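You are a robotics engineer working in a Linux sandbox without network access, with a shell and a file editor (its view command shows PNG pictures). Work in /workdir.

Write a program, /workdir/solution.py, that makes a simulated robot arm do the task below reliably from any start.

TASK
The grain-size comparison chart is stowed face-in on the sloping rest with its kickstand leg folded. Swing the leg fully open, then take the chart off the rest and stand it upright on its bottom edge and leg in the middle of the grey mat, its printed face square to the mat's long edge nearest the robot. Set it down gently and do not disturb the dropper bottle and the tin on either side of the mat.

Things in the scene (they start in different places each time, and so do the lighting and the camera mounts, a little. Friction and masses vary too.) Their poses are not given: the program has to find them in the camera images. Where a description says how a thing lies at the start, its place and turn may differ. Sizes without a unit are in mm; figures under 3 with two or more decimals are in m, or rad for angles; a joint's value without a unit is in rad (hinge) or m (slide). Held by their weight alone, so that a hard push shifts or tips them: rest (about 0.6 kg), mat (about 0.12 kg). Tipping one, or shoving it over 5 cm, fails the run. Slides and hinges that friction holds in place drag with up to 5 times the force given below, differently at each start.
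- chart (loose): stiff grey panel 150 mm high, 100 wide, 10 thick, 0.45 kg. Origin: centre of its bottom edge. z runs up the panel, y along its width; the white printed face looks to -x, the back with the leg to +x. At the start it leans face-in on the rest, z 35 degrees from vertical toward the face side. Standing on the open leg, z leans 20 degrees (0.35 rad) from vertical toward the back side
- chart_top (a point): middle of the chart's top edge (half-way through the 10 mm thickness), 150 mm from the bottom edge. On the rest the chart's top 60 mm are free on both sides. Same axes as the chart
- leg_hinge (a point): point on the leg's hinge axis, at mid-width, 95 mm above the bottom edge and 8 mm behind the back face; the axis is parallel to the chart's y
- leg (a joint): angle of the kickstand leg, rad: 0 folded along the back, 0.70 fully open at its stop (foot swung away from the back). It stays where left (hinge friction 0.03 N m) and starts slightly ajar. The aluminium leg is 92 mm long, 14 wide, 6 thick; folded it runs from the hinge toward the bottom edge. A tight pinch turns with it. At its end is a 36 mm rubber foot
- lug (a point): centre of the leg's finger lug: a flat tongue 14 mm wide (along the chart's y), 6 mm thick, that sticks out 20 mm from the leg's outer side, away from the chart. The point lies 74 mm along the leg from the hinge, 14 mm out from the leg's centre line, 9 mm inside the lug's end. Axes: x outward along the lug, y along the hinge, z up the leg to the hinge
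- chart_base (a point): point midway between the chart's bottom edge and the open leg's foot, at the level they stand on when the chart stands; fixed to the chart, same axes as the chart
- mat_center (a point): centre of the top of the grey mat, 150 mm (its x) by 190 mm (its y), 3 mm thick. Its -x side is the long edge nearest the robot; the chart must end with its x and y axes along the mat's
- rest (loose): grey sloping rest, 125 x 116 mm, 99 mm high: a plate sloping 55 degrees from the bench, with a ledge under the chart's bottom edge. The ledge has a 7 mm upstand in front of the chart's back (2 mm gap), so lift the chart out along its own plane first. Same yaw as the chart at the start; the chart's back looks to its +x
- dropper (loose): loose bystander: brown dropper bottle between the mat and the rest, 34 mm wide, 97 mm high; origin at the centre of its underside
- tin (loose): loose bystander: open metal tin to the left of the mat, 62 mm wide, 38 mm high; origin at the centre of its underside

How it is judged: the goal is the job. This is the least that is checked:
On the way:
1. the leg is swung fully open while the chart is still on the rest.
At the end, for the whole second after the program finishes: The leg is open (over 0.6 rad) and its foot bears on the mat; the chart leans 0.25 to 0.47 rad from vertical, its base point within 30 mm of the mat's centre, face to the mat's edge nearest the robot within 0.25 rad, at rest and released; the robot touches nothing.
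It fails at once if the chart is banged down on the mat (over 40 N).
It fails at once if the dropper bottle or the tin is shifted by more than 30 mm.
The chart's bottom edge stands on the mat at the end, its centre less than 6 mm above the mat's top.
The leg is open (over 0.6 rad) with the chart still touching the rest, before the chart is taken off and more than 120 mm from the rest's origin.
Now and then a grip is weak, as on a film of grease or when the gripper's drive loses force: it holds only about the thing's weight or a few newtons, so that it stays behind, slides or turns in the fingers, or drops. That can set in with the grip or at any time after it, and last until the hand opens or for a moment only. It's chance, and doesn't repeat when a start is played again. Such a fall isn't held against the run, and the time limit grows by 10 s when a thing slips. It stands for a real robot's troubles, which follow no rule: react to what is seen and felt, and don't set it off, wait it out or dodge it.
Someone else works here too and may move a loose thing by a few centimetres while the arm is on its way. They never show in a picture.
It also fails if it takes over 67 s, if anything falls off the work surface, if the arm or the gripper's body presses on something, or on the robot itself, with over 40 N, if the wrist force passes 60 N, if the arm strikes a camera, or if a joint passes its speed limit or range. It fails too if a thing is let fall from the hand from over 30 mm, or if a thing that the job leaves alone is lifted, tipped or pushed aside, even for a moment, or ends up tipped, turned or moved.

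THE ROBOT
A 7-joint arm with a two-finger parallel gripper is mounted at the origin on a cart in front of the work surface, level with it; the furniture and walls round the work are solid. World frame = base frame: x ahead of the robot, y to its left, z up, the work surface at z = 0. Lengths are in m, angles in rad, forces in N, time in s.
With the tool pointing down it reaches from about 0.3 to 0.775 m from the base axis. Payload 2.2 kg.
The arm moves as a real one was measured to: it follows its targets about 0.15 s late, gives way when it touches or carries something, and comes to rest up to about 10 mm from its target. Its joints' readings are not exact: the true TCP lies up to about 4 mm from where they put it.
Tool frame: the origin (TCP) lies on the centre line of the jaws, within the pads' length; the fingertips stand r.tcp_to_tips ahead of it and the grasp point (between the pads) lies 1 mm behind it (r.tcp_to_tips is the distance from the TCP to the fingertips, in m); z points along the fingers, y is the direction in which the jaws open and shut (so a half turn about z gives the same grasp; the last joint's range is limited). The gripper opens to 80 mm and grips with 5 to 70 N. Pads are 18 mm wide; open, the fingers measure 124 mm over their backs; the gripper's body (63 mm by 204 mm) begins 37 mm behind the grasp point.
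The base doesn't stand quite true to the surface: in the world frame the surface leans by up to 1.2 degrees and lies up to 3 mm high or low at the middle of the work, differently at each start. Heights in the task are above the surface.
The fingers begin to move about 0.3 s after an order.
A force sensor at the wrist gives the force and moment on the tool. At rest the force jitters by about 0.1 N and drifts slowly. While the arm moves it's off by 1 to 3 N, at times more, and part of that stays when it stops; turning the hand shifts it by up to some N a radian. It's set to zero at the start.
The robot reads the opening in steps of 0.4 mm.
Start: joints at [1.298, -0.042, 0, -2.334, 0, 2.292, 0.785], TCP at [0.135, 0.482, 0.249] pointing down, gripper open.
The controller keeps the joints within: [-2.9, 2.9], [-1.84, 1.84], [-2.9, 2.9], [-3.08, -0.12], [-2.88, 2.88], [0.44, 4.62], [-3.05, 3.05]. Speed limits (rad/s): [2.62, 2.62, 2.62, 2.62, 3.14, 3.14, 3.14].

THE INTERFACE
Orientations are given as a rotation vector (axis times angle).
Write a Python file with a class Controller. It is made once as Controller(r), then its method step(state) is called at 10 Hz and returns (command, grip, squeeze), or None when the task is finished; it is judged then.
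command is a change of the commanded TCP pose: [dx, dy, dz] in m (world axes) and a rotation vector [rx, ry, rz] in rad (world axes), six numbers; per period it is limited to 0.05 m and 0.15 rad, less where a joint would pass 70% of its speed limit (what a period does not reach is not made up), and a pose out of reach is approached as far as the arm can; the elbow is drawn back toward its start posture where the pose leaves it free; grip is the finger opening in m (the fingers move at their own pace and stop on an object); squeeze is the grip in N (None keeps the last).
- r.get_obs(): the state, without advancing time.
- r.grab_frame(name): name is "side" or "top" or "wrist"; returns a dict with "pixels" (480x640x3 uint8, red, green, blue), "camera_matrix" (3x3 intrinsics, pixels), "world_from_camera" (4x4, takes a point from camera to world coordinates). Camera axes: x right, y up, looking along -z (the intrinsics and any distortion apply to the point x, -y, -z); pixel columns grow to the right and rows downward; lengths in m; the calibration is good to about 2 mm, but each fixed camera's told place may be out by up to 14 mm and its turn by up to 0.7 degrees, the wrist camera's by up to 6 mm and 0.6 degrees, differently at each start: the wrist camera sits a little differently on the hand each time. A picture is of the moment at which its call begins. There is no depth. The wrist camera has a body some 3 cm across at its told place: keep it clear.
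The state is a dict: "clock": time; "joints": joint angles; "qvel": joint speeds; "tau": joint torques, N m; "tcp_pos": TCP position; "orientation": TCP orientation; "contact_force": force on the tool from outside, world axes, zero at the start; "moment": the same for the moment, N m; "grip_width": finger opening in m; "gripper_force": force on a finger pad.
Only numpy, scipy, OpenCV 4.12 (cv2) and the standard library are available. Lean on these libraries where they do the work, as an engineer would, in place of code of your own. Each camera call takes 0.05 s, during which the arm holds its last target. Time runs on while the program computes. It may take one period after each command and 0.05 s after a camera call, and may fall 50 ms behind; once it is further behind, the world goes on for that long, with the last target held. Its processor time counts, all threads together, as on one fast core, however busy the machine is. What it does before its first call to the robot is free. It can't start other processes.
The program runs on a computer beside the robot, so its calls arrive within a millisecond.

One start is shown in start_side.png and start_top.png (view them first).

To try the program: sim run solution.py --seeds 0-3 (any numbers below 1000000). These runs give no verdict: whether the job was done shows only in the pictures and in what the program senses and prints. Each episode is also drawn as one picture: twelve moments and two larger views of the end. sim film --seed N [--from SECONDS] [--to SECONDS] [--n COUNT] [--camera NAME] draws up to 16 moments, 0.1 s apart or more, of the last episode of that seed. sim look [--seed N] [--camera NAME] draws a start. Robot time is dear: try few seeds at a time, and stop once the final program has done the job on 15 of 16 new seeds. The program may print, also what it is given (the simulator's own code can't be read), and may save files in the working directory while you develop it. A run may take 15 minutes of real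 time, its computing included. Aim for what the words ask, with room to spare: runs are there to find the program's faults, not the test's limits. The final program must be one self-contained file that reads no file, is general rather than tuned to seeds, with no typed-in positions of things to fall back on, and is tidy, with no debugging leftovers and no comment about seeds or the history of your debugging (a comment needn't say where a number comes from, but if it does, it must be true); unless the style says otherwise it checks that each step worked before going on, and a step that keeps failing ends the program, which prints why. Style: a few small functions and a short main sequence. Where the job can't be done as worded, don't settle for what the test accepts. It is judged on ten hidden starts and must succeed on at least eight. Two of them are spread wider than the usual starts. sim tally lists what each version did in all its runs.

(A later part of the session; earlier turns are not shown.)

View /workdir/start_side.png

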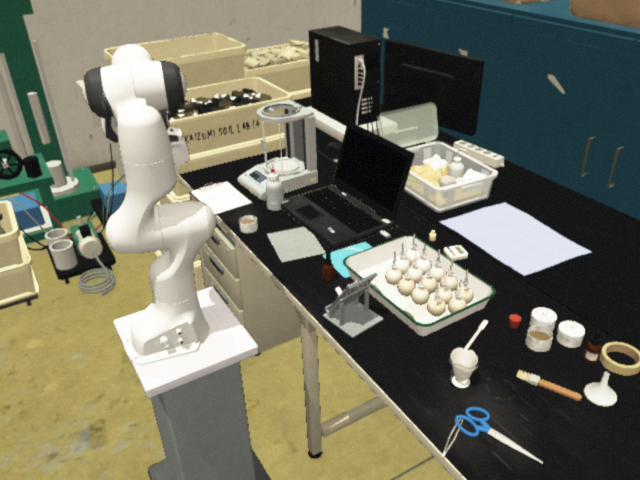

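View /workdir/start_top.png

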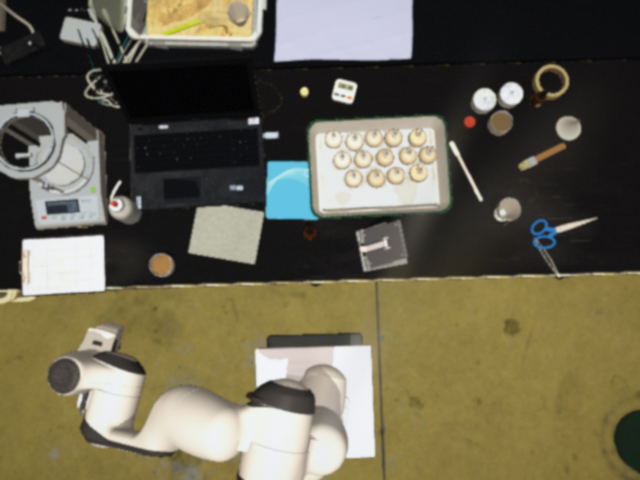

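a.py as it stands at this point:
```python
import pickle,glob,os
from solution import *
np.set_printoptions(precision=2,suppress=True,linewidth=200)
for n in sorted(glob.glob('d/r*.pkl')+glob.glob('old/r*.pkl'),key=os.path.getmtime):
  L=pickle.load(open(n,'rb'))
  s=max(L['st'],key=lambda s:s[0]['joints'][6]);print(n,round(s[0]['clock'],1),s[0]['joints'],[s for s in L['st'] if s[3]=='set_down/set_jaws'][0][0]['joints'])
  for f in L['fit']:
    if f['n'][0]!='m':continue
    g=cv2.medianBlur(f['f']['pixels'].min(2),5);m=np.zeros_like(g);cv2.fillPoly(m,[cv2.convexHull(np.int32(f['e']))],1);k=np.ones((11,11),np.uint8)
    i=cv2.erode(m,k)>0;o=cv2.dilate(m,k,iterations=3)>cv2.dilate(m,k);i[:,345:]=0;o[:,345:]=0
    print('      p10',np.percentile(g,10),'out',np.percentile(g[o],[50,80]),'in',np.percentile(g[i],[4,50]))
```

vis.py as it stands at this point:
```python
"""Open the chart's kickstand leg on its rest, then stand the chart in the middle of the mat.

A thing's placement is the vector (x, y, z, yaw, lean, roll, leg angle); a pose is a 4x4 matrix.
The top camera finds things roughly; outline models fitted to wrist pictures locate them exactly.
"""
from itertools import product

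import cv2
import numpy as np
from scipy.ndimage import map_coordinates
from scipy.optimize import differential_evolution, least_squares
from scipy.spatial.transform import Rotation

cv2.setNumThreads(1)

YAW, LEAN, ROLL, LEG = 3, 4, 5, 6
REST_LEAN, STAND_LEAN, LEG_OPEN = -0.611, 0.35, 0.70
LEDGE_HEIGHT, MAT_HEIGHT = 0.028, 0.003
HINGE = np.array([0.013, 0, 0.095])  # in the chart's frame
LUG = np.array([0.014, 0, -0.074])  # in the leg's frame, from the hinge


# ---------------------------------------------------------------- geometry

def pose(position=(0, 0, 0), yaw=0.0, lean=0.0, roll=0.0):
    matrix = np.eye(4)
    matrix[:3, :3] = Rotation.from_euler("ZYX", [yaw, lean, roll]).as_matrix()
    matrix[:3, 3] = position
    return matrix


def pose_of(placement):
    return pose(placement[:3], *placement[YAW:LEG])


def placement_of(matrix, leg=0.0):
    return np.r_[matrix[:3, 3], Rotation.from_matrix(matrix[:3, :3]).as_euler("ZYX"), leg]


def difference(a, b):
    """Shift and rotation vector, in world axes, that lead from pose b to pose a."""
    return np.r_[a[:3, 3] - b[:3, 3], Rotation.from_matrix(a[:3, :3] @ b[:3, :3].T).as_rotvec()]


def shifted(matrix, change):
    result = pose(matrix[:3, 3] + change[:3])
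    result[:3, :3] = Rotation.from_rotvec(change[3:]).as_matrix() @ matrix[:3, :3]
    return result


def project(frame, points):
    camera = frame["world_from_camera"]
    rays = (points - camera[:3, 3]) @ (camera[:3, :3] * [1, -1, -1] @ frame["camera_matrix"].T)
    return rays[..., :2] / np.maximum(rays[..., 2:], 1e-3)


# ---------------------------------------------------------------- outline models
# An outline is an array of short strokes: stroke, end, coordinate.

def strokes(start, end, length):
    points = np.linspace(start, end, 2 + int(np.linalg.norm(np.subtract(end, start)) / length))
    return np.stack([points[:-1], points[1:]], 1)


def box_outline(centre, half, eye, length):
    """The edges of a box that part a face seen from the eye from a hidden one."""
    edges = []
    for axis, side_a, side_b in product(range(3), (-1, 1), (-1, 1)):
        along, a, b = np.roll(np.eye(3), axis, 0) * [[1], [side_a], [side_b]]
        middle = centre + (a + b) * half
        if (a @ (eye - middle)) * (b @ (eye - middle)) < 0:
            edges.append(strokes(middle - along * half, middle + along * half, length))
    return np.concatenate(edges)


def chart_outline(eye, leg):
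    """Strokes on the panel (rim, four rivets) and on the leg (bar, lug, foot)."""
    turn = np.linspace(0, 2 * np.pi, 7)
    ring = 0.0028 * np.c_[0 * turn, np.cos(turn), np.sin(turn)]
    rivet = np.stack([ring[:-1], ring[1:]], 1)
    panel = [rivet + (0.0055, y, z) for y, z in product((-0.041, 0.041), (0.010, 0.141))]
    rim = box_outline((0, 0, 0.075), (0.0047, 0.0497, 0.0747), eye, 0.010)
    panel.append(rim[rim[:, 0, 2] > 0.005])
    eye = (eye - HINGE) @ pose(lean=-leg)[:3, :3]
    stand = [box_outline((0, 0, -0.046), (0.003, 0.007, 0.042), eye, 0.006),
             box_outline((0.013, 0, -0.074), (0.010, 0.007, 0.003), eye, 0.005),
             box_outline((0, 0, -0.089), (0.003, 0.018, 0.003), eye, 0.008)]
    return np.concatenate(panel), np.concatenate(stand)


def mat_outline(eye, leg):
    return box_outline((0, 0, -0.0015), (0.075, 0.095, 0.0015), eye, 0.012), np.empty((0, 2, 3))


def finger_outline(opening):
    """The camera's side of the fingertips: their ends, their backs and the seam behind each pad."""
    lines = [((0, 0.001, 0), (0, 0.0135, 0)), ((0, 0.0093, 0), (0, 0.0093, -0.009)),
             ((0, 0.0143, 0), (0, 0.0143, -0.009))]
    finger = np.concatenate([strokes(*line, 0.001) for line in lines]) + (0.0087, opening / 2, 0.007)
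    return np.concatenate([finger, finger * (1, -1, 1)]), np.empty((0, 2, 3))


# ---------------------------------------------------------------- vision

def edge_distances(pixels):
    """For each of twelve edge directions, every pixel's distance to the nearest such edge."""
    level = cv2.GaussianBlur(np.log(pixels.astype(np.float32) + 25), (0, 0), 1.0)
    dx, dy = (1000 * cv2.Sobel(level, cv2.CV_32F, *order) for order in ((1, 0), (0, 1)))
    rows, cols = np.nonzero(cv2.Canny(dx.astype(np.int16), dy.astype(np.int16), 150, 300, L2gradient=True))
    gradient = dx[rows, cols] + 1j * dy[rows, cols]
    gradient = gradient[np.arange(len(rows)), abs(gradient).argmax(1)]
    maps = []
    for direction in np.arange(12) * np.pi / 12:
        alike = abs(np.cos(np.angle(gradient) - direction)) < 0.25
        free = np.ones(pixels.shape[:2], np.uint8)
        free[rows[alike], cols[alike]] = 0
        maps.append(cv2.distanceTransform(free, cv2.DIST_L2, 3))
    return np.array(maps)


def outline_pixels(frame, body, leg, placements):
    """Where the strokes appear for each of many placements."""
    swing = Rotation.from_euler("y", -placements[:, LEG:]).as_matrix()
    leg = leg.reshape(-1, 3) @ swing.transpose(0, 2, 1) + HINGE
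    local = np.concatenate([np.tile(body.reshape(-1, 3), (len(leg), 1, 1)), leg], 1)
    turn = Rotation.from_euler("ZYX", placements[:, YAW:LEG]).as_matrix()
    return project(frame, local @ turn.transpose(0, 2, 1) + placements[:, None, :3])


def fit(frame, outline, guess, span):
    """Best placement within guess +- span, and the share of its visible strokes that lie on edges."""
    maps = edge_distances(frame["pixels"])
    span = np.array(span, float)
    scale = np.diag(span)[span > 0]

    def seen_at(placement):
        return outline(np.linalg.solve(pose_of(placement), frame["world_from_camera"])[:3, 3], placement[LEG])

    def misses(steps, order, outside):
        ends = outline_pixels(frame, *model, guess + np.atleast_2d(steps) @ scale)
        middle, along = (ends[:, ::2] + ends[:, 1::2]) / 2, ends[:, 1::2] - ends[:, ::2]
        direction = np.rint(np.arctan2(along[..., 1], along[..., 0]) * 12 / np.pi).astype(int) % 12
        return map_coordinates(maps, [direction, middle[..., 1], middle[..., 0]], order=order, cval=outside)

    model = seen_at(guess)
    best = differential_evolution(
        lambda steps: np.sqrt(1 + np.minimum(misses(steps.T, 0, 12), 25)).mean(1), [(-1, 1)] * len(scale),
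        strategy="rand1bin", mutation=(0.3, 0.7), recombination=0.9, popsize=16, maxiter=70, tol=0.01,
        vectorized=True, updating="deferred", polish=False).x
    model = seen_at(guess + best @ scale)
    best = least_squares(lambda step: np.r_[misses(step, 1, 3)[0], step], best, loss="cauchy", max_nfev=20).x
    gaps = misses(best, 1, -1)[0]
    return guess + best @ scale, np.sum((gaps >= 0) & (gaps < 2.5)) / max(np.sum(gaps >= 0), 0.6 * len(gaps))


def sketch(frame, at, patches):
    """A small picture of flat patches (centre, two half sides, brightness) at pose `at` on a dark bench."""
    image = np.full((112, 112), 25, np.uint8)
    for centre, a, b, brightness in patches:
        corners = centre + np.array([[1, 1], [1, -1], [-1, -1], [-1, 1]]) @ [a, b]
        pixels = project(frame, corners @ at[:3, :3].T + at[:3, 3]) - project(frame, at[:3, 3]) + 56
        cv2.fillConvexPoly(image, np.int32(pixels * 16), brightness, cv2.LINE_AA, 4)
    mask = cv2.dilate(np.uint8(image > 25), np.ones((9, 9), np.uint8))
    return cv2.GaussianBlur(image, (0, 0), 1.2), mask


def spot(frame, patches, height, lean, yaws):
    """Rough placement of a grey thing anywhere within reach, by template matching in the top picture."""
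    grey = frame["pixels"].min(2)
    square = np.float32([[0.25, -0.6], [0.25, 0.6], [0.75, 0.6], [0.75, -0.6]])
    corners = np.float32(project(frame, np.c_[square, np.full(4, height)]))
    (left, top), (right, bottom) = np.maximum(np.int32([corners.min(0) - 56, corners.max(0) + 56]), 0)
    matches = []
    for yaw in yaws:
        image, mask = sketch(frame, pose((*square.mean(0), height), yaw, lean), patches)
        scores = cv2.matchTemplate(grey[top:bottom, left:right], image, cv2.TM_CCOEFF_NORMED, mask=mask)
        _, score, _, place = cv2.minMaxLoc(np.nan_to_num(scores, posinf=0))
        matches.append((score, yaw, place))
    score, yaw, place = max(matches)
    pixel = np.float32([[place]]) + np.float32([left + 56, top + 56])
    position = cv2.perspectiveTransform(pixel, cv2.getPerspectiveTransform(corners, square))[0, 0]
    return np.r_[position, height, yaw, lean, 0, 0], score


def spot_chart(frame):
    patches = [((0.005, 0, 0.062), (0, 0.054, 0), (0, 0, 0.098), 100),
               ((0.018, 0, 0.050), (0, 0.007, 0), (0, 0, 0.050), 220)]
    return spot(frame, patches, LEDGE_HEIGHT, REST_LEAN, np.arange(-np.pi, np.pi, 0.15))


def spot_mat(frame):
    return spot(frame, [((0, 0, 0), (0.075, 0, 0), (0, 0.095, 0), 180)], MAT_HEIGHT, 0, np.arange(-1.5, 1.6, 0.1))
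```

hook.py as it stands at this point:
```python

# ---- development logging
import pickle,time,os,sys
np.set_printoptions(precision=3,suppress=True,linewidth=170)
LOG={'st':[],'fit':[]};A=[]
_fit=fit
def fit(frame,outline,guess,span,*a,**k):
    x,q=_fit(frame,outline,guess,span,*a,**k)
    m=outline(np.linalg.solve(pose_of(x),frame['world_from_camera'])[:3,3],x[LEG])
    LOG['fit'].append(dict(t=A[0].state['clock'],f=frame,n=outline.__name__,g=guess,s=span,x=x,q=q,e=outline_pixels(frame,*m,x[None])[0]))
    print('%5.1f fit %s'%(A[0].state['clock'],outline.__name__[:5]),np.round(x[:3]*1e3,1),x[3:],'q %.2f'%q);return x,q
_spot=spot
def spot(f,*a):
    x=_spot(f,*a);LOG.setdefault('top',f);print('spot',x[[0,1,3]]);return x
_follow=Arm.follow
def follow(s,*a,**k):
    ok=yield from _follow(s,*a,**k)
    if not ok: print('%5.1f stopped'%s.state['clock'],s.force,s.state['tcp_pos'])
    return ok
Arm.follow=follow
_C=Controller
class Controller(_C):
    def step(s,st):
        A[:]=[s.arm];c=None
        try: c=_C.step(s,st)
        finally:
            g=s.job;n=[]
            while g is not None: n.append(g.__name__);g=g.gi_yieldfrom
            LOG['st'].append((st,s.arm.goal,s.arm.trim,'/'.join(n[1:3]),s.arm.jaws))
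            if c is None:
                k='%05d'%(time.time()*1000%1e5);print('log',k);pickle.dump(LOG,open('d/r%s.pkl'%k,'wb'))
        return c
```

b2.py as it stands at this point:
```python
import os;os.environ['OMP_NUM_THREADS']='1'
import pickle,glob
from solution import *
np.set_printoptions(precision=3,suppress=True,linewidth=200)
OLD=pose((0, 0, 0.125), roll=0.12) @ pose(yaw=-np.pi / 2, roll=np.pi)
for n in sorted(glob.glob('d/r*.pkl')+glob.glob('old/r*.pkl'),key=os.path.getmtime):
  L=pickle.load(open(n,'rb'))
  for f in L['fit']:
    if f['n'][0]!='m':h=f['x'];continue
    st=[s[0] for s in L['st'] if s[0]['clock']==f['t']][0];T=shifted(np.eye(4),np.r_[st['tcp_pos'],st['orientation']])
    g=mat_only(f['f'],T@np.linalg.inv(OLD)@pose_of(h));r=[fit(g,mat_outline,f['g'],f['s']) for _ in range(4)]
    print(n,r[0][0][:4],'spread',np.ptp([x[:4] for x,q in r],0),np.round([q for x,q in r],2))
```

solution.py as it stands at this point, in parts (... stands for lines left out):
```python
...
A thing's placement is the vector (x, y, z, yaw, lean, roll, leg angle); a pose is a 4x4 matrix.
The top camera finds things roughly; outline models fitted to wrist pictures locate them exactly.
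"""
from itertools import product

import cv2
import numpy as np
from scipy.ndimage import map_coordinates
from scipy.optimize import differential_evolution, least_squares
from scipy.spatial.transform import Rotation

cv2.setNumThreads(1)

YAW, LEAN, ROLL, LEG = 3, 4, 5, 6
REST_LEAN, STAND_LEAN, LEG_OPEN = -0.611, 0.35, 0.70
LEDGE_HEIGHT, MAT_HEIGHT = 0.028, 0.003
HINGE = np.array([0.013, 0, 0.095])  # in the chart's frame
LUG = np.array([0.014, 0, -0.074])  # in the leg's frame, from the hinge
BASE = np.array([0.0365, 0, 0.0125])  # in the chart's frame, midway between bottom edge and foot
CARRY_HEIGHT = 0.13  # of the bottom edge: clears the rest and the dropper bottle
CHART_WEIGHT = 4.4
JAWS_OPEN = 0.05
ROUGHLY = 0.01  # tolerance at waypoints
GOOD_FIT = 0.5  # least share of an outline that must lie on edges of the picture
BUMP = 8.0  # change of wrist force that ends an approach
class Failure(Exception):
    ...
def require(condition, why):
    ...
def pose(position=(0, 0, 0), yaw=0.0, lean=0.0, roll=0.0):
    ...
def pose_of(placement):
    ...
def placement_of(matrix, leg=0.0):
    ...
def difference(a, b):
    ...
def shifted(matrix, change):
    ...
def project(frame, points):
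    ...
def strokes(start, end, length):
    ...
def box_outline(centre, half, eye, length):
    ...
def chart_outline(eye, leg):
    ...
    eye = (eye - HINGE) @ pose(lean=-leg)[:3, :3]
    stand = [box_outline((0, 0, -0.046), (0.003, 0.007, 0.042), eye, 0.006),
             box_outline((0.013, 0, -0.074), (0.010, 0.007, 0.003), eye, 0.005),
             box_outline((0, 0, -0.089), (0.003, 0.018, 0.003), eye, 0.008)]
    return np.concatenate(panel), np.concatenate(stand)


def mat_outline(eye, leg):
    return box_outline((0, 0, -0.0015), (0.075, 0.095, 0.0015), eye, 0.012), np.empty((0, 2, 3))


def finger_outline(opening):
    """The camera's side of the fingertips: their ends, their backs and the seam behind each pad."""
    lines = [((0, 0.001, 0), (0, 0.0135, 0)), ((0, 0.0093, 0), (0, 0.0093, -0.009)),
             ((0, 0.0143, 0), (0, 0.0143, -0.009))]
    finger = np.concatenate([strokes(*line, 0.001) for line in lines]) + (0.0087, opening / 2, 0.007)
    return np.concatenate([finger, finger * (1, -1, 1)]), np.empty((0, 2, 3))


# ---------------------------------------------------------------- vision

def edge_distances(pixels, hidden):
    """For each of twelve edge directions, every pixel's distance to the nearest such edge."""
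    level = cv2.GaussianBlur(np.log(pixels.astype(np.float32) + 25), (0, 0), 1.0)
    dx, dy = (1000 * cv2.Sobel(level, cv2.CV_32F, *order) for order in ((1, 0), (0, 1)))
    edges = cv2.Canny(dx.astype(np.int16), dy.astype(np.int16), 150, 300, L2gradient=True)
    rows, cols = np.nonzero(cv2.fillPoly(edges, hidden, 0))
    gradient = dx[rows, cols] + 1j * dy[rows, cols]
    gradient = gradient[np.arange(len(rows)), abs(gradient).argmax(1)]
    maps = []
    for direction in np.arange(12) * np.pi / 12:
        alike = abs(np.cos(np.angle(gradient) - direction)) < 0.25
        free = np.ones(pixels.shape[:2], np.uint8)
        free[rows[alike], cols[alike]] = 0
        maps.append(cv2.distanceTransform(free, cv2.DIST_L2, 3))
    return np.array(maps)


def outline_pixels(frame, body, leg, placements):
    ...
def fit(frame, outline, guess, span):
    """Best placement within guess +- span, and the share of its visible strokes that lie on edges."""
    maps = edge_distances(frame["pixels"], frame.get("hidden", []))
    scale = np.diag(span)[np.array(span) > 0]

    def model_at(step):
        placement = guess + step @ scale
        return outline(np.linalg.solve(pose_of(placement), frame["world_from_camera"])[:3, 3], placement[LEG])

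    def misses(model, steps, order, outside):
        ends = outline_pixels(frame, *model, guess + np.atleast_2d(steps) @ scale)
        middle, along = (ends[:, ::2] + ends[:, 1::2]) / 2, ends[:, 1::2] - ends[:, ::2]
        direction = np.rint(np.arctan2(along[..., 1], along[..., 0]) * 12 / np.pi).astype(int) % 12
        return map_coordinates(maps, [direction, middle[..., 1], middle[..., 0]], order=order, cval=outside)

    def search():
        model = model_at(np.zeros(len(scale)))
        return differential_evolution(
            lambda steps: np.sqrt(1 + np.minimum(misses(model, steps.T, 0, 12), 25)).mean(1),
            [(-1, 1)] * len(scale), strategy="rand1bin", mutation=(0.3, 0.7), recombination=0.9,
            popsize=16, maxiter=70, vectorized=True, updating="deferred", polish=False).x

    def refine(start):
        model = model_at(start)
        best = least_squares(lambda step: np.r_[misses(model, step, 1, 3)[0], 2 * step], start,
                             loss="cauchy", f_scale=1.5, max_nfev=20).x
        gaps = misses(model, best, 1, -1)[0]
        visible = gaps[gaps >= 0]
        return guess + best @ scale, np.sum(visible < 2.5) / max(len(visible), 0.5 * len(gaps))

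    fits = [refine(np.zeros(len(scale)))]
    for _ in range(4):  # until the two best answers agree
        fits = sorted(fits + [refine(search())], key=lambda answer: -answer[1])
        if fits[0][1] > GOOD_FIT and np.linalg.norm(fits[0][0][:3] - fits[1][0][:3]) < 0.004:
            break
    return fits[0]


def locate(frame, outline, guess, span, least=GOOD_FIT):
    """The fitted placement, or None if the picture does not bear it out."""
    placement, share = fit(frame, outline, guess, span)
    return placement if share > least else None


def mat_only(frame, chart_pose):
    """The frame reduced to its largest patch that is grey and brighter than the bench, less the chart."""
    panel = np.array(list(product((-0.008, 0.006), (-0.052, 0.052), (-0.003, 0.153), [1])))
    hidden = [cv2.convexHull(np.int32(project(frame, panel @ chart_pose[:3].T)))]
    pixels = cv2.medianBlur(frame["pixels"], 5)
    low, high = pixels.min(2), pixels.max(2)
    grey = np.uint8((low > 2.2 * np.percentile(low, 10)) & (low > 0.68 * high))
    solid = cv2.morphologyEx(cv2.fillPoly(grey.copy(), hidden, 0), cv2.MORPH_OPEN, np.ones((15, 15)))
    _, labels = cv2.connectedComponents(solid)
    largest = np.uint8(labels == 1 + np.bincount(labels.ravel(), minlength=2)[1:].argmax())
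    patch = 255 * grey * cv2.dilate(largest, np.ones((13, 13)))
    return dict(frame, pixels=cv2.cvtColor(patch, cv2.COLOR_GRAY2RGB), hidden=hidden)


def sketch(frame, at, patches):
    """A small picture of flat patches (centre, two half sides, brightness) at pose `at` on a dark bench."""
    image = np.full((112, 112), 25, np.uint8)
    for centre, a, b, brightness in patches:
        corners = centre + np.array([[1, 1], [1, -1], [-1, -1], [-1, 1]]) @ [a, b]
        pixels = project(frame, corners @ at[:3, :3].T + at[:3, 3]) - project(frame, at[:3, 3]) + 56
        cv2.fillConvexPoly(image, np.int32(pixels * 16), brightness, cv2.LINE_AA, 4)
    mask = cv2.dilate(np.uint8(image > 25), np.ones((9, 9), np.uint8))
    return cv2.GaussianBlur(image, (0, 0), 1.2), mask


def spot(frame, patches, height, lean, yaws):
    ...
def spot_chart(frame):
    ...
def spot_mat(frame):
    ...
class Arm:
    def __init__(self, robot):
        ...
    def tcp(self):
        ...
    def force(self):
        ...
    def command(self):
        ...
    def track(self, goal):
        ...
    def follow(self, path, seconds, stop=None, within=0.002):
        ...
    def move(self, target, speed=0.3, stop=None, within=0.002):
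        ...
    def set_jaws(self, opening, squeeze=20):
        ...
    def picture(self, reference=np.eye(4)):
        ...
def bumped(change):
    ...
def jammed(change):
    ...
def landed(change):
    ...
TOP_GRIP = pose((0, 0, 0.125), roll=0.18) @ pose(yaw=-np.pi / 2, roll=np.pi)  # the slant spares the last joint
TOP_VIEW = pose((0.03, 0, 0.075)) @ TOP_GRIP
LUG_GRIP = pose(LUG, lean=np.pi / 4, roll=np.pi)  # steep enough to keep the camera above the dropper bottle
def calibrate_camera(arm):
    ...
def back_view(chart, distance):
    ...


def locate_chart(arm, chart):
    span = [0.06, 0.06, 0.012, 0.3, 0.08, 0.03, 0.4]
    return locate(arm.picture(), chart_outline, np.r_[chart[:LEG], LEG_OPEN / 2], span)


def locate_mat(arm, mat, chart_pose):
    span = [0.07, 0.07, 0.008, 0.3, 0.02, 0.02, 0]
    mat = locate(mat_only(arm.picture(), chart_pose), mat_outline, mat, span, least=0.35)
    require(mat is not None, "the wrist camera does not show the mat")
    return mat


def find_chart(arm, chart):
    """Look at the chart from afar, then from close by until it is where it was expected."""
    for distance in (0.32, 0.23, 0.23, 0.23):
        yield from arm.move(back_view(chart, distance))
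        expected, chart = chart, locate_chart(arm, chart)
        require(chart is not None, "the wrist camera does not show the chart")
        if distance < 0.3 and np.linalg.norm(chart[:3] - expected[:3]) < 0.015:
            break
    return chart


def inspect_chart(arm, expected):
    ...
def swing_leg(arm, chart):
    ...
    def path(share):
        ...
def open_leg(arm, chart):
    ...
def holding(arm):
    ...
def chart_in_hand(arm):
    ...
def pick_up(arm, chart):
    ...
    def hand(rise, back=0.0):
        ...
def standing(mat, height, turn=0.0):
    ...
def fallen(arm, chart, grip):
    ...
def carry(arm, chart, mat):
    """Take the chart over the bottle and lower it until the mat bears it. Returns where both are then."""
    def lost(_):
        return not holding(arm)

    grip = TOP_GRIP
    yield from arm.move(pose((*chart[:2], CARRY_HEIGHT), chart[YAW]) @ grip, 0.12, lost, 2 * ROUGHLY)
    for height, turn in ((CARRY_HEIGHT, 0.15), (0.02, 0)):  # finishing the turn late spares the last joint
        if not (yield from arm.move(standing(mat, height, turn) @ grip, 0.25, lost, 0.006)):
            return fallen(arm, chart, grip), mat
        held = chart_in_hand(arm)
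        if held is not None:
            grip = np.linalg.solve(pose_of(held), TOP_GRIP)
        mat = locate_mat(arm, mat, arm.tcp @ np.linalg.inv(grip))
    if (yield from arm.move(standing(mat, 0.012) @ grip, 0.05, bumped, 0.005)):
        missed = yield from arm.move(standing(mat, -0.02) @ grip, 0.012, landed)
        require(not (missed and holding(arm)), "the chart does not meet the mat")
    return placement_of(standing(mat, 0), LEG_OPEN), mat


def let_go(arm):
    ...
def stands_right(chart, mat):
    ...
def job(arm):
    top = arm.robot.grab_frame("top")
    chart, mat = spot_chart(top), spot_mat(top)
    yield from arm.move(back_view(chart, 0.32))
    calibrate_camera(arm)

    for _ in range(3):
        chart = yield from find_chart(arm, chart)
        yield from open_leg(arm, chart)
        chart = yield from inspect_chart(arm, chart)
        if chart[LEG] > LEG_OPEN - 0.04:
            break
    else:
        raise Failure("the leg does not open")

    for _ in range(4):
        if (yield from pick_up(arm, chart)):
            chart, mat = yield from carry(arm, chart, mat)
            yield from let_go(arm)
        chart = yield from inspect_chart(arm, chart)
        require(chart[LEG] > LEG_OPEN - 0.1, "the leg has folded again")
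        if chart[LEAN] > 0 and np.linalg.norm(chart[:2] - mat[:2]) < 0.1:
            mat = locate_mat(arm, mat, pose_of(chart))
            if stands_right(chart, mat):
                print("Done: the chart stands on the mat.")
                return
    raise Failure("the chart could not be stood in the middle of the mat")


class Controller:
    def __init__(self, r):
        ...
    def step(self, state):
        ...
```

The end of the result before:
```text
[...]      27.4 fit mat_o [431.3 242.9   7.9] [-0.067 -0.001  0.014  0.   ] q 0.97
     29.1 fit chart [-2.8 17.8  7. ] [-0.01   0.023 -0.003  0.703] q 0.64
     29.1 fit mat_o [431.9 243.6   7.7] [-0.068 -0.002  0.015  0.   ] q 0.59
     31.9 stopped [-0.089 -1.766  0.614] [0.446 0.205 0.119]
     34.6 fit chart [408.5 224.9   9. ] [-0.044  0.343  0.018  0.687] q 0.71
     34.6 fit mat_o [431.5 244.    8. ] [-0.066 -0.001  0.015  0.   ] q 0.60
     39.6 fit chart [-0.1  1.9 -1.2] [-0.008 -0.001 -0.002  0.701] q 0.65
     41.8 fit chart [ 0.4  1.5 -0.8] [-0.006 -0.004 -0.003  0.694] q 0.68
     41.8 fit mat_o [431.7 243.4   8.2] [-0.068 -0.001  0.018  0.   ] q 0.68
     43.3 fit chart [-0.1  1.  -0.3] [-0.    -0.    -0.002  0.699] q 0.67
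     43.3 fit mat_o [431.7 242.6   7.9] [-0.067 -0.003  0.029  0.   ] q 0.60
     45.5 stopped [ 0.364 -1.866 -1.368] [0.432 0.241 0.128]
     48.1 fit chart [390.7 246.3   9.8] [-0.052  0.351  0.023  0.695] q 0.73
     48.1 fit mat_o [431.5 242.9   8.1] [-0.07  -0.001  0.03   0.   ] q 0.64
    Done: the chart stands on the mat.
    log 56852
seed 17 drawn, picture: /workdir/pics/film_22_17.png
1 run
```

```bash
cd /workdir; cat > a.py <<'E'
import sys,pickle,cv2,numpy as np
ims=[]
for n,k in (('40725',3),('15739',4),('56852',1)):
  F=pickle.load(open('d/r%s.pkl'%n,'rb'))['fit']
  for i in [i for i,f in enumerate(F) if f['n'][0]=='m'][:k]:
    f=F[i];raw=F[i-1]['f']['pixels'];print(np.percentile(raw.min(2),10),raw[60,::30].min(1),(raw[60,::30].min(1)/raw[60,::30].max(1)).round(2))
    im=f['f']['pixels']//2;cv2.polylines(im,np.int32(np.clip(f['e'].reshape(-1,2,2)*16,-1e6,1e6)),False,(0,0,255),2,cv2.LINE_AA,4)
    cv2.polylines(im,f['f']['hidden'],True,(255,0,0));ims+=[raw[...,::-1],im]
cv2.imwrite('m.png',cv2.resize(np.vstack([np.hstack(ims[i:i+4]) for i in range(0,len(ims),4)]),None,fx=.7,fy=.7,interpolation=cv2.INTER_AREA))
E
python3 a.py
```

View /workdir/m.png

```text
33.0 [ 57  57  29 212 221 206 218 215 218 211 212 211  73  36  32 132  71 117
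 124 103 110  52] [0.93 0.95 0.97 0.96 0.97 0.95 0.96 0.96 0.96 0.95 0.95 0.95 0.99 1.
 0.97 0.81 0.97 0.59 0.64 0.54 0.55 0.9 ]
29.0 [ 39 217 218 217 221 226 221 219 229 221 218 130  79 210  34  31  31  32
  31 128 145 121] [0.98 0.96 0.96 0.96 0.97 0.97 0.97 0.96 0.97 0.96 0.96 0.93 0.99 0.95
 0.92 0.94 0.97 0.89 0.94 0.6  0.74 0.63]
37.0 [ 70  67  68  72  83 231  86  79  84  73 235 238 154 150  68  68 102 238
  40  41  40  37] [0.9  0.93 0.91 0.94 0.92 0.95 0.91 0.93 0.94 0.94 0.98 0.98 0.93 0.94
 0.97 1.   0.98 0.98 0.93 1.   0.93 0.9 ]
34.0 [ 57  29 209 221 209 213 218 218 208 208 134  33  26  22  30 124 116 131
 116 120 123 124] [0.92 0.91 0.94 0.97 0.95 0.95 0.96 0.96 0.95 0.95 0.93 0.97 1.   0.96
 0.81 0.59 0.57 0.62 0.56 0.57 0.61 0.58]
45.0 [ 66  66  66  74  72  70  99 134 134 133 135 139 134 132  79  76  92  49
  46  47  38 142] [0.87 0.9  0.9  0.92 0.91 0.9  0.97 0.94 0.94 0.94 0.95 0.95 0.94 0.95
 0.96 0.95 0.97 0.92 0.98 0.94 0.81 0.62]
36.0 [ 71  61  68  22 216 217 216 212 209 217 216 123 132  31  25  24  34 115
 123 121 121 123] [0.92 0.91 0.93 0.88 0.95 0.96 0.95 0.95 0.95 0.96 0.96 0.94 0.93 0.94
 0.93 0.86 0.77 0.57 0.59 0.61 0.57 0.57]
33.0 [216 219 225 228 225 221 226 217 232 152 120 121 122 118 122  69  23  19
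  34  44  46 120] [0.96 0.96 0.97 0.97 0.97 0.97 0.97 0.96 0.97 0.94 0.93 0.94 0.93 0.94
 0.95 0.95 0.96 0.86 0.89 0.92 0.82 0.57]
26.0 [ 27  26 204 211 204 206 106 114 111 113 118 110  18  96 111  98  92  95
  93  99  98  94] [0.93 0.93 0.9  0.91 0.9  0.9  0.88 0.87 0.88 0.87 0.87 0.88 0.95 0.5
 0.57 0.49 0.48 0.51 0.48 0.5  0.5  0.48]
```

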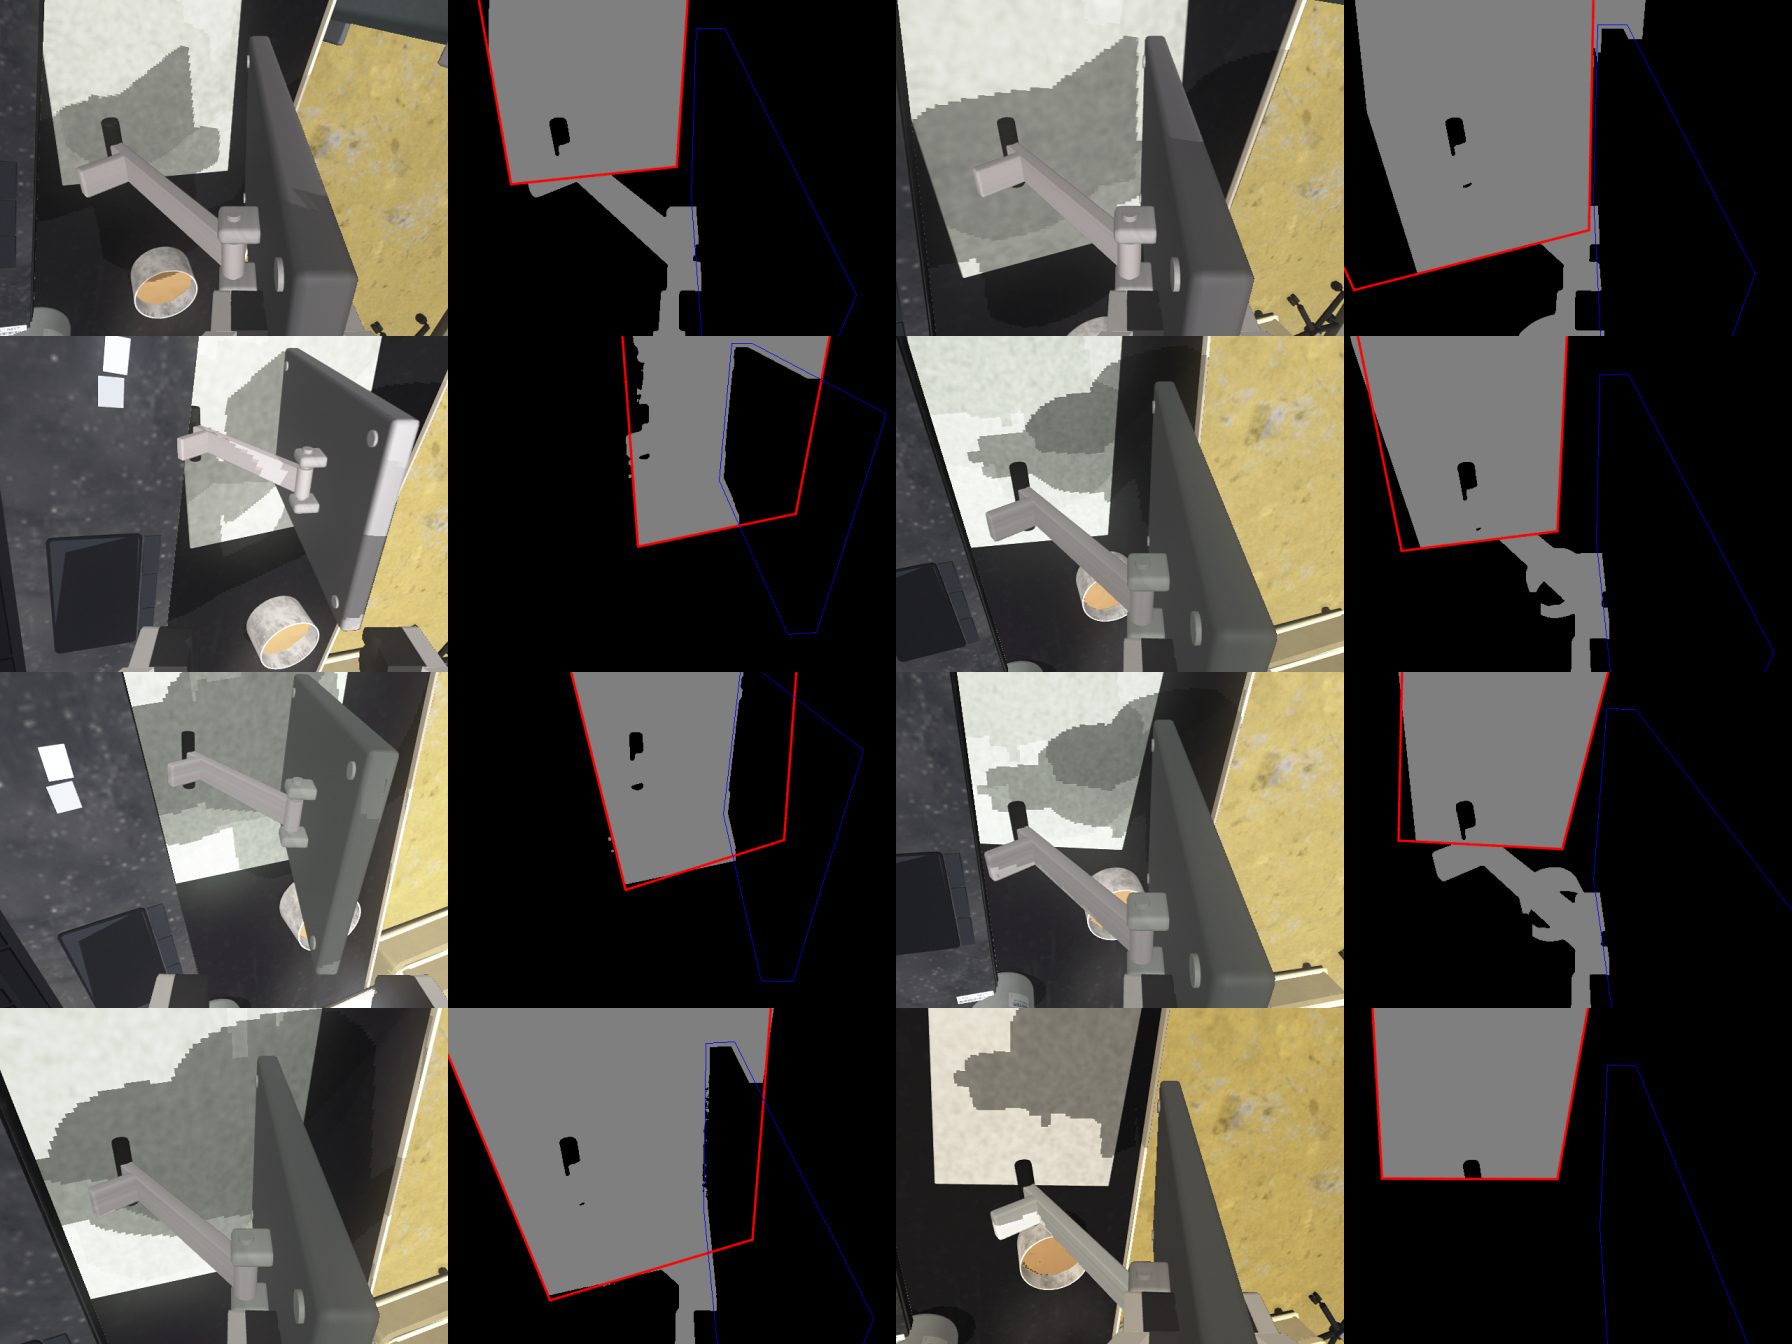

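```bash
cd /workdir; python3 - <<'E'
s=open('solution.py').read()
def rep(a,b):
    global s
    assert s.count(a)==1,a
    s=s.replace(a,b)
def between(a,b,new):
    global s
    i=s.index(a);j=s.index(b,i);s=s[:i]+new+s[j:]
rep('frame["pixels"], frame.get("hidden", []))','frame["pixels"])')
rep("def edge_distances(pixels, hidden):","def edge_distances(pixels):")
rep("cv2.fillPoly(edges, hidden, 0)","edges")
rep(", least=GOOD_FIT","");rep("share > least","share > GOOD_FIT")
between("def mat_outline","def finger_outline","")
between("def locate_mat","def find_chart",'''def locate_mat(arm, mat, chart_pose):
    return measure_mat(arm.picture(), mat, chart_pose)


''')
between("def mat_only","def sketch",'''def plan_view(frame, image, at):
    """The image laid onto the plane of pose `at`: 1 mm a pixel, x across, y down, origin at pixel 180."""
    square = np.float32([[0, 0], [360, 0], [360, 360], [0, 360]])
    seen = project(frame, (square - 180) / 1000 @ at[:3, :2].T + at[:3, 3])
    warp = cv2.getPerspectiveTransform(np.float32(seen), square)
    return cv2.warpPerspective(image, warp, (300, 360), flags=cv2.INTER_NEAREST)


def measure_mat(frame, guess, chart_pose):
    """The mat's placement from one short edge and the near edge; the far one may lie under the laptop."""
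    unseen, other, mat = 0, 1, 2
    pixels = cv2.medianBlur(frame["pixels"], 5)
    low, high = pixels.min(2), pixels.max(2)
    kinds = np.uint8(np.where((low > 2.3 * np.percentile(low, 10)) & (low > 0.68 * high), mat, other))
    panel = np.array(list(product((-0.007, 0.009), (-0.053, 0.053), (-0.003, 0.153), [1]))) @ chart_pose[:3].T
    cv2.fillConvexPoly(kinds, cv2.convexHull(np.int32(project(frame, panel))), unseen)

    plan = plan_view(frame, kinds, pose_of(guess))
    border = np.uint8(plan[1:] * plan[:-1] == mat * other)
    lines = cv2.HoughLines(border, 1.5, 0.005, 25, min_theta=np.pi / 2 - 0.3, max_theta=np.pi / 2 + 0.3)
    require(lines is not None, "the wrist camera does not show a short edge of the mat")
    distance, angle = lines[0, 0]
    side = (distance - 180 * (np.cos(angle) + np.sin(angle))) / 1000
    centre = pose_of(guess) @ pose(yaw=angle - np.pi / 2) @ pose((0, side - 0.095 * np.sign(side), 0))

    strip = plan_view(frame, kinds, centre)[100:260, 180::-1]
    past_edge = np.sum(strip == other, 0) > np.sum(strip == mat, 0)
    near = np.argmax(binary_opening(past_edge, np.ones(6))) / 1000
    require(near > 0, "the wrist camera does not show the near edge of the mat")
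    return placement_of(centre @ pose((0.075 - near, 0, 0)))


''')
rep("import map_coordinates","import binary_opening, map_coordinates")
rep("(0.02, 0)):","(0.027, 0)):")
rep("standing(mat, 0.012)","standing(mat, 0.016)")
rep('''            mat = locate_mat(arm, mat, pose_of(chart))
''','''            yield from arm.move(arm.goal @ pose((0.03, 0.03, -0.05)))
            mat = locate_mat(arm, np.r_[mat[:2], chart[2], mat[YAW:]], pose_of(chart))
''')
open('solution.py','w').write(s)
h=open('hook.py').read()
h=h.replace("_spot=spot",'''_mm=measure_mat
def measure_mat(f,g,c):
    rec=dict(t=A[0].state['clock'],f=f,n='mat',g=g,c=c,q=1,e=np.zeros((2,2)));LOG['fit'].append(rec)
    x=_mm(f,g,c);rec['x']=x
    rec['e']=outline_pixels(f,box_outline((0,0,0),(.075,.095,.0001),np.array([0,0,1]),.02),np.empty((0,2,3)),x[None])[0]
    print('%5.1f mat'%rec['t'],np.round(x[:3]*1e3,1),x[3:4],'chart base on mat',placement_of(np.linalg.solve(pose_of(x),c@pose(BASE)))[:5]);return x
_spot=spot''')
open('hook.py','w').write(h)
E
sed -i "/hidden/d" mats.py
cat > b2.py <<'E'
import pickle,glob,os
from solution import *
np.set_printoptions(precision=3,suppress=True,linewidth=200)
OLD=pose((0, 0, 0.125), roll=0.12) @ pose(yaw=-np.pi / 2, roll=np.pi);rng=np.random.default_rng(0)
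N=sorted(glob.glob('d/r*.pkl')+glob.glob('old/r*.pkl'),key=os.path.getmtime)
for n in N:
  L=pickle.load(open(n,'rb'))
  for f in L['fit']:
    if f['n'][0]!='m':h=f['x'];raw=f['f']['pixels'];continue
    st=[s[0] for s in L['st'] if s[0]['clock']==f['t']][0];T=shifted(np.eye(4),np.r_[st['tcp_pos'],st['orientation']])
    C=T@np.linalg.inv(TOP_GRIP if n in N[-3:] else OLD)@pose_of(h) if h[0]<.1 else pose_of(h)
    F=dict(f['f'],pixels=raw);g=np.r_[f['g'][:2],.003,f['g'][3],0,0,0];x=measure_mat(F,g,C);r=[];bad=0
    for k in range(12):
        try:r.append(measure_mat(F,x+rng.uniform(-1,1,7)*[.06,.06,0,.2,0,0,0],C)-x)
        except Failure:bad+=1
    print(n,x[[0,1,3]],'vs old',(x-f['x'])[[0,1,3]],'worst',abs(np.array(r)).max(0)[[0,1,3]],bad)
E
python3 b2.py
```

```text
old/r45077.pkl [0.444 0.216 0.315] vs old [-0.003  0.003 -0.001] worst [0.001 0.    0.02 ] 0
old/r45077.pkl [0.443 0.215 0.316] vs old [-0.003 -0.001  0.009] worst [0.001 0.001 0.026] 0
old/r29291.pkl [0.437 0.238 0.28 ] vs old [-0.003  0.001 -0.007] worst [0.005 0.019 0.134] 0
old/r29291.pkl [0.44  0.234 0.292] vs old [-0.    -0.003  0.006] worst [0.001 0.001 0.017] 0
old/r37850.pkl [ 0.428  0.274 -0.06 ] vs old [-0.     0.     0.018] worst [0.001 0.    0.007] 0
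old/r37850.pkl [ 0.427  0.269 -0.053] vs old [-0.001 -0.008  0.028] worst [0.    0.    0.008] 0
old/r42285.pkl [ 0.442  0.202 -0.245] vs old [-0.001  0.    -0.005] worst [0.001 0.001 0.007] 0
old/r42285.pkl [ 0.442  0.198 -0.24 ] vs old [-0.    -0.002  0.001] worst [0.001 0.    0.026] 0
old/r43927.pkl [0.431 0.279 0.045] vs old [-0.003  0.002  0.01 ] worst [0.001 0.    0.012] 0
old/r43927.pkl [0.448 0.269 0.045] vs old [-0.003 -0.003  0.014] worst [0.001 0.001 0.008] 0
old/r69688.pkl [ 0.43   0.142 -0.235] vs old [-0.002  0.003 -0.009] worst [0.001 0.    0.013] 0
old/r69688.pkl [ 0.433  0.139 -0.226] vs old [-0.034  0.014 -0.009] worst [0.001 0.    0.013] 0
old/r69688.pkl [ 0.433  0.139 -0.226] vs old [-0.034  0.009  0.031] worst [0.001 0.001 0.014] 0
old/r69688.pkl [ 0.433  0.139 -0.226] vs old [ 0.     0.002 -0.001] worst [0.001 0.001 0.009] 0
old/r73031.pkl [ 0.447  0.218 -0.32 ] vs old [-0.002  0.006 -0.007] worst [0.001 0.    0.01 ] 0
old/r73031.pkl [ 0.447  0.215 -0.318] vs old [-0.002  0.002 -0.004] worst [0.001 0.    0.015] 0
d/r36821.pkl [0.453 0.23  0.025] vs old [-0.003  0.002 -0.028] worst [0.001 0.001 0.014] 0
d/r36821.pkl [0.459 0.228 0.078] vs old [0.004 0.    0.027] worst [0.001 0.001 0.013] 0
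d/r39562.pkl [ 0.431  0.262 -0.11 ] vs old [-0.002  0.009 -0.003] worst [0.001 0.001 0.008] 0
d/r39562.pkl [ 0.435  0.256 -0.082] vs old [0.002 0.005 0.027] worst [0.001 0.    0.014] 0
d/r51192.pkl [ 0.434  0.153 -0.215] vs old [-0.     0.001 -0.048] worst [0.001 0.001 0.01 ] 0
d/r51192.pkl [ 0.449  0.162 -0.157] vs old [-0.019  0.002  0.044] worst [0.001 0.    0.017] 0
d/r51571.pkl [ 0.427  0.291 -0.08 ] vs old [-0.002  0.003 -0.017] worst [0.001 0.    0.021] 0
d/r51571.pkl [ 0.414  0.274 -0.058] vs old [0.004 0.    0.004] worst [0.001 0.001 0.016] 0
d/r68256.pkl [ 0.439  0.241 -0.35 ] vs old [ 0.001  0.003 -0.   ] worst [0.001 0.001 0.012] 0
d/r68256.pkl [ 0.44   0.236 -0.32 ] vs old [ 0.002 -0.001  0.028] worst [0.002 0.001 0.018] 0
d/r73092.pkl [ 0.429  0.344 -0.105] vs old [ 0.     0.    -0.015] worst [0.001 0.    0.007] 0
d/r73092.pkl [ 0.438  0.339 -0.09 ] vs old [ 0.008 -0.006  0.002] worst [0.002 0.001 0.036] 0
d/r81390.pkl [ 0.426  0.226 -0.175] vs old [-0.052  0.012 -0.143] worst [0.001 0.    0.011] 0
d/r81390.pkl [ 0.431  0.221 -0.137] vs old [0.004 0.001 0.01 ] worst [0.001 0.097 0.153] 0
d/r81684.pkl [0.454 0.327 0.11 ] vs old [-0.001 -0.001 -0.019] worst [0.    0.001 0.011] 0
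d/r81684.pkl [0.46  0.327 0.149] vs old [ 0.006 -0.001  0.022] worst [0.001 0.001 0.016] 0
d/r40725.pkl [0.474 0.235 0.175] vs old [-0.003  0.003 -0.029] worst [0.001 0.001 0.012] 0
d/r40725.pkl [0.48  0.235 0.219] vs old [-0.031  0.004  0.022] worst [0.001 0.001 0.012] 0
d/r40725.pkl [0.476 0.236 0.197] vs old [-0.001  0.004 -0.006] worst [0.001 0.001 0.016] 0
d/r40725.pkl [0.469 0.231 0.203] vs old [-0.007 -0.001  0.003] worst [0.001 0.001 0.01 ] 0
d/r40725.pkl [0.48  0.236 0.201] vs old [-0.033  0.003 -0.013] worst [0.001 0.001 0.017] 0
d/r15739.pkl [ 0.487  0.225 -0.13 ] vs old [ 0.002 -0.007 -0.042] worst [0.001 0.    0.009] 0
d/r15739.pkl [ 0.487  0.223 -0.088] vs old [ 0.012 -0.01  -0.117] worst [0.001 0.001 0.02 ] 0
d/r15739.pkl [ 0.482  0.226 -0.085] vs old [ 0.    -0.011 -0.   ] worst [0.001 0.001 0.009] 0
d/r15739.pkl [ 0.493  0.226 -0.125] vs old [ 0.012 -0.013 -0.142] worst [0.001 0.    0.011] 0
d/r15739.pkl [ 0.487  0.224 -0.088] vs old [ 0.013 -0.014 -0.122] worst [0.001 0.001 0.012] 0
d/r15739.pkl [ 0.482  0.227 -0.091] vs old [ 0.001 -0.014 -0.014] worst [0.001 0.001 0.009] 0
d/r15739.pkl [ 0.49   0.225 -0.122] vs old [ 0.008 -0.018 -0.129] worst [0.001 0.    0.018] 0
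d/r15739.pkl [ 0.489  0.224 -0.108] vs old [ 0.017 -0.022 -0.145] worst [0.001 0.    0.016] 0
d/r56852.pkl [ 0.429  0.253 -0.08 ] vs old [-0.003  0.01  -0.013] worst [0.001 0.    0.011] 0
d/r56852.pkl [ 0.435  0.253 -0.072] vs old [ 0.003  0.01  -0.004] worst [0.001 0.001 0.015] 0
d/r56852.pkl [ 0.429  0.248 -0.073] vs old [-0.003  0.004 -0.007] worst [0.002 0.    0.018] 0
d/r56852.pkl [ 0.423  0.25  -0.066] vs old [-0.009  0.007  0.002] worst [0.001 0.001 0.015] 0
d/r56852.pkl [ 0.435  0.251 -0.078] vs old [ 0.004  0.009 -0.012] worst [0.001 0.    0.013] 0
d/r56852.pkl [ 0.43   0.248 -0.077] vs old [-0.001  0.005 -0.007] worst [0.001 0.    0.011] 0
```

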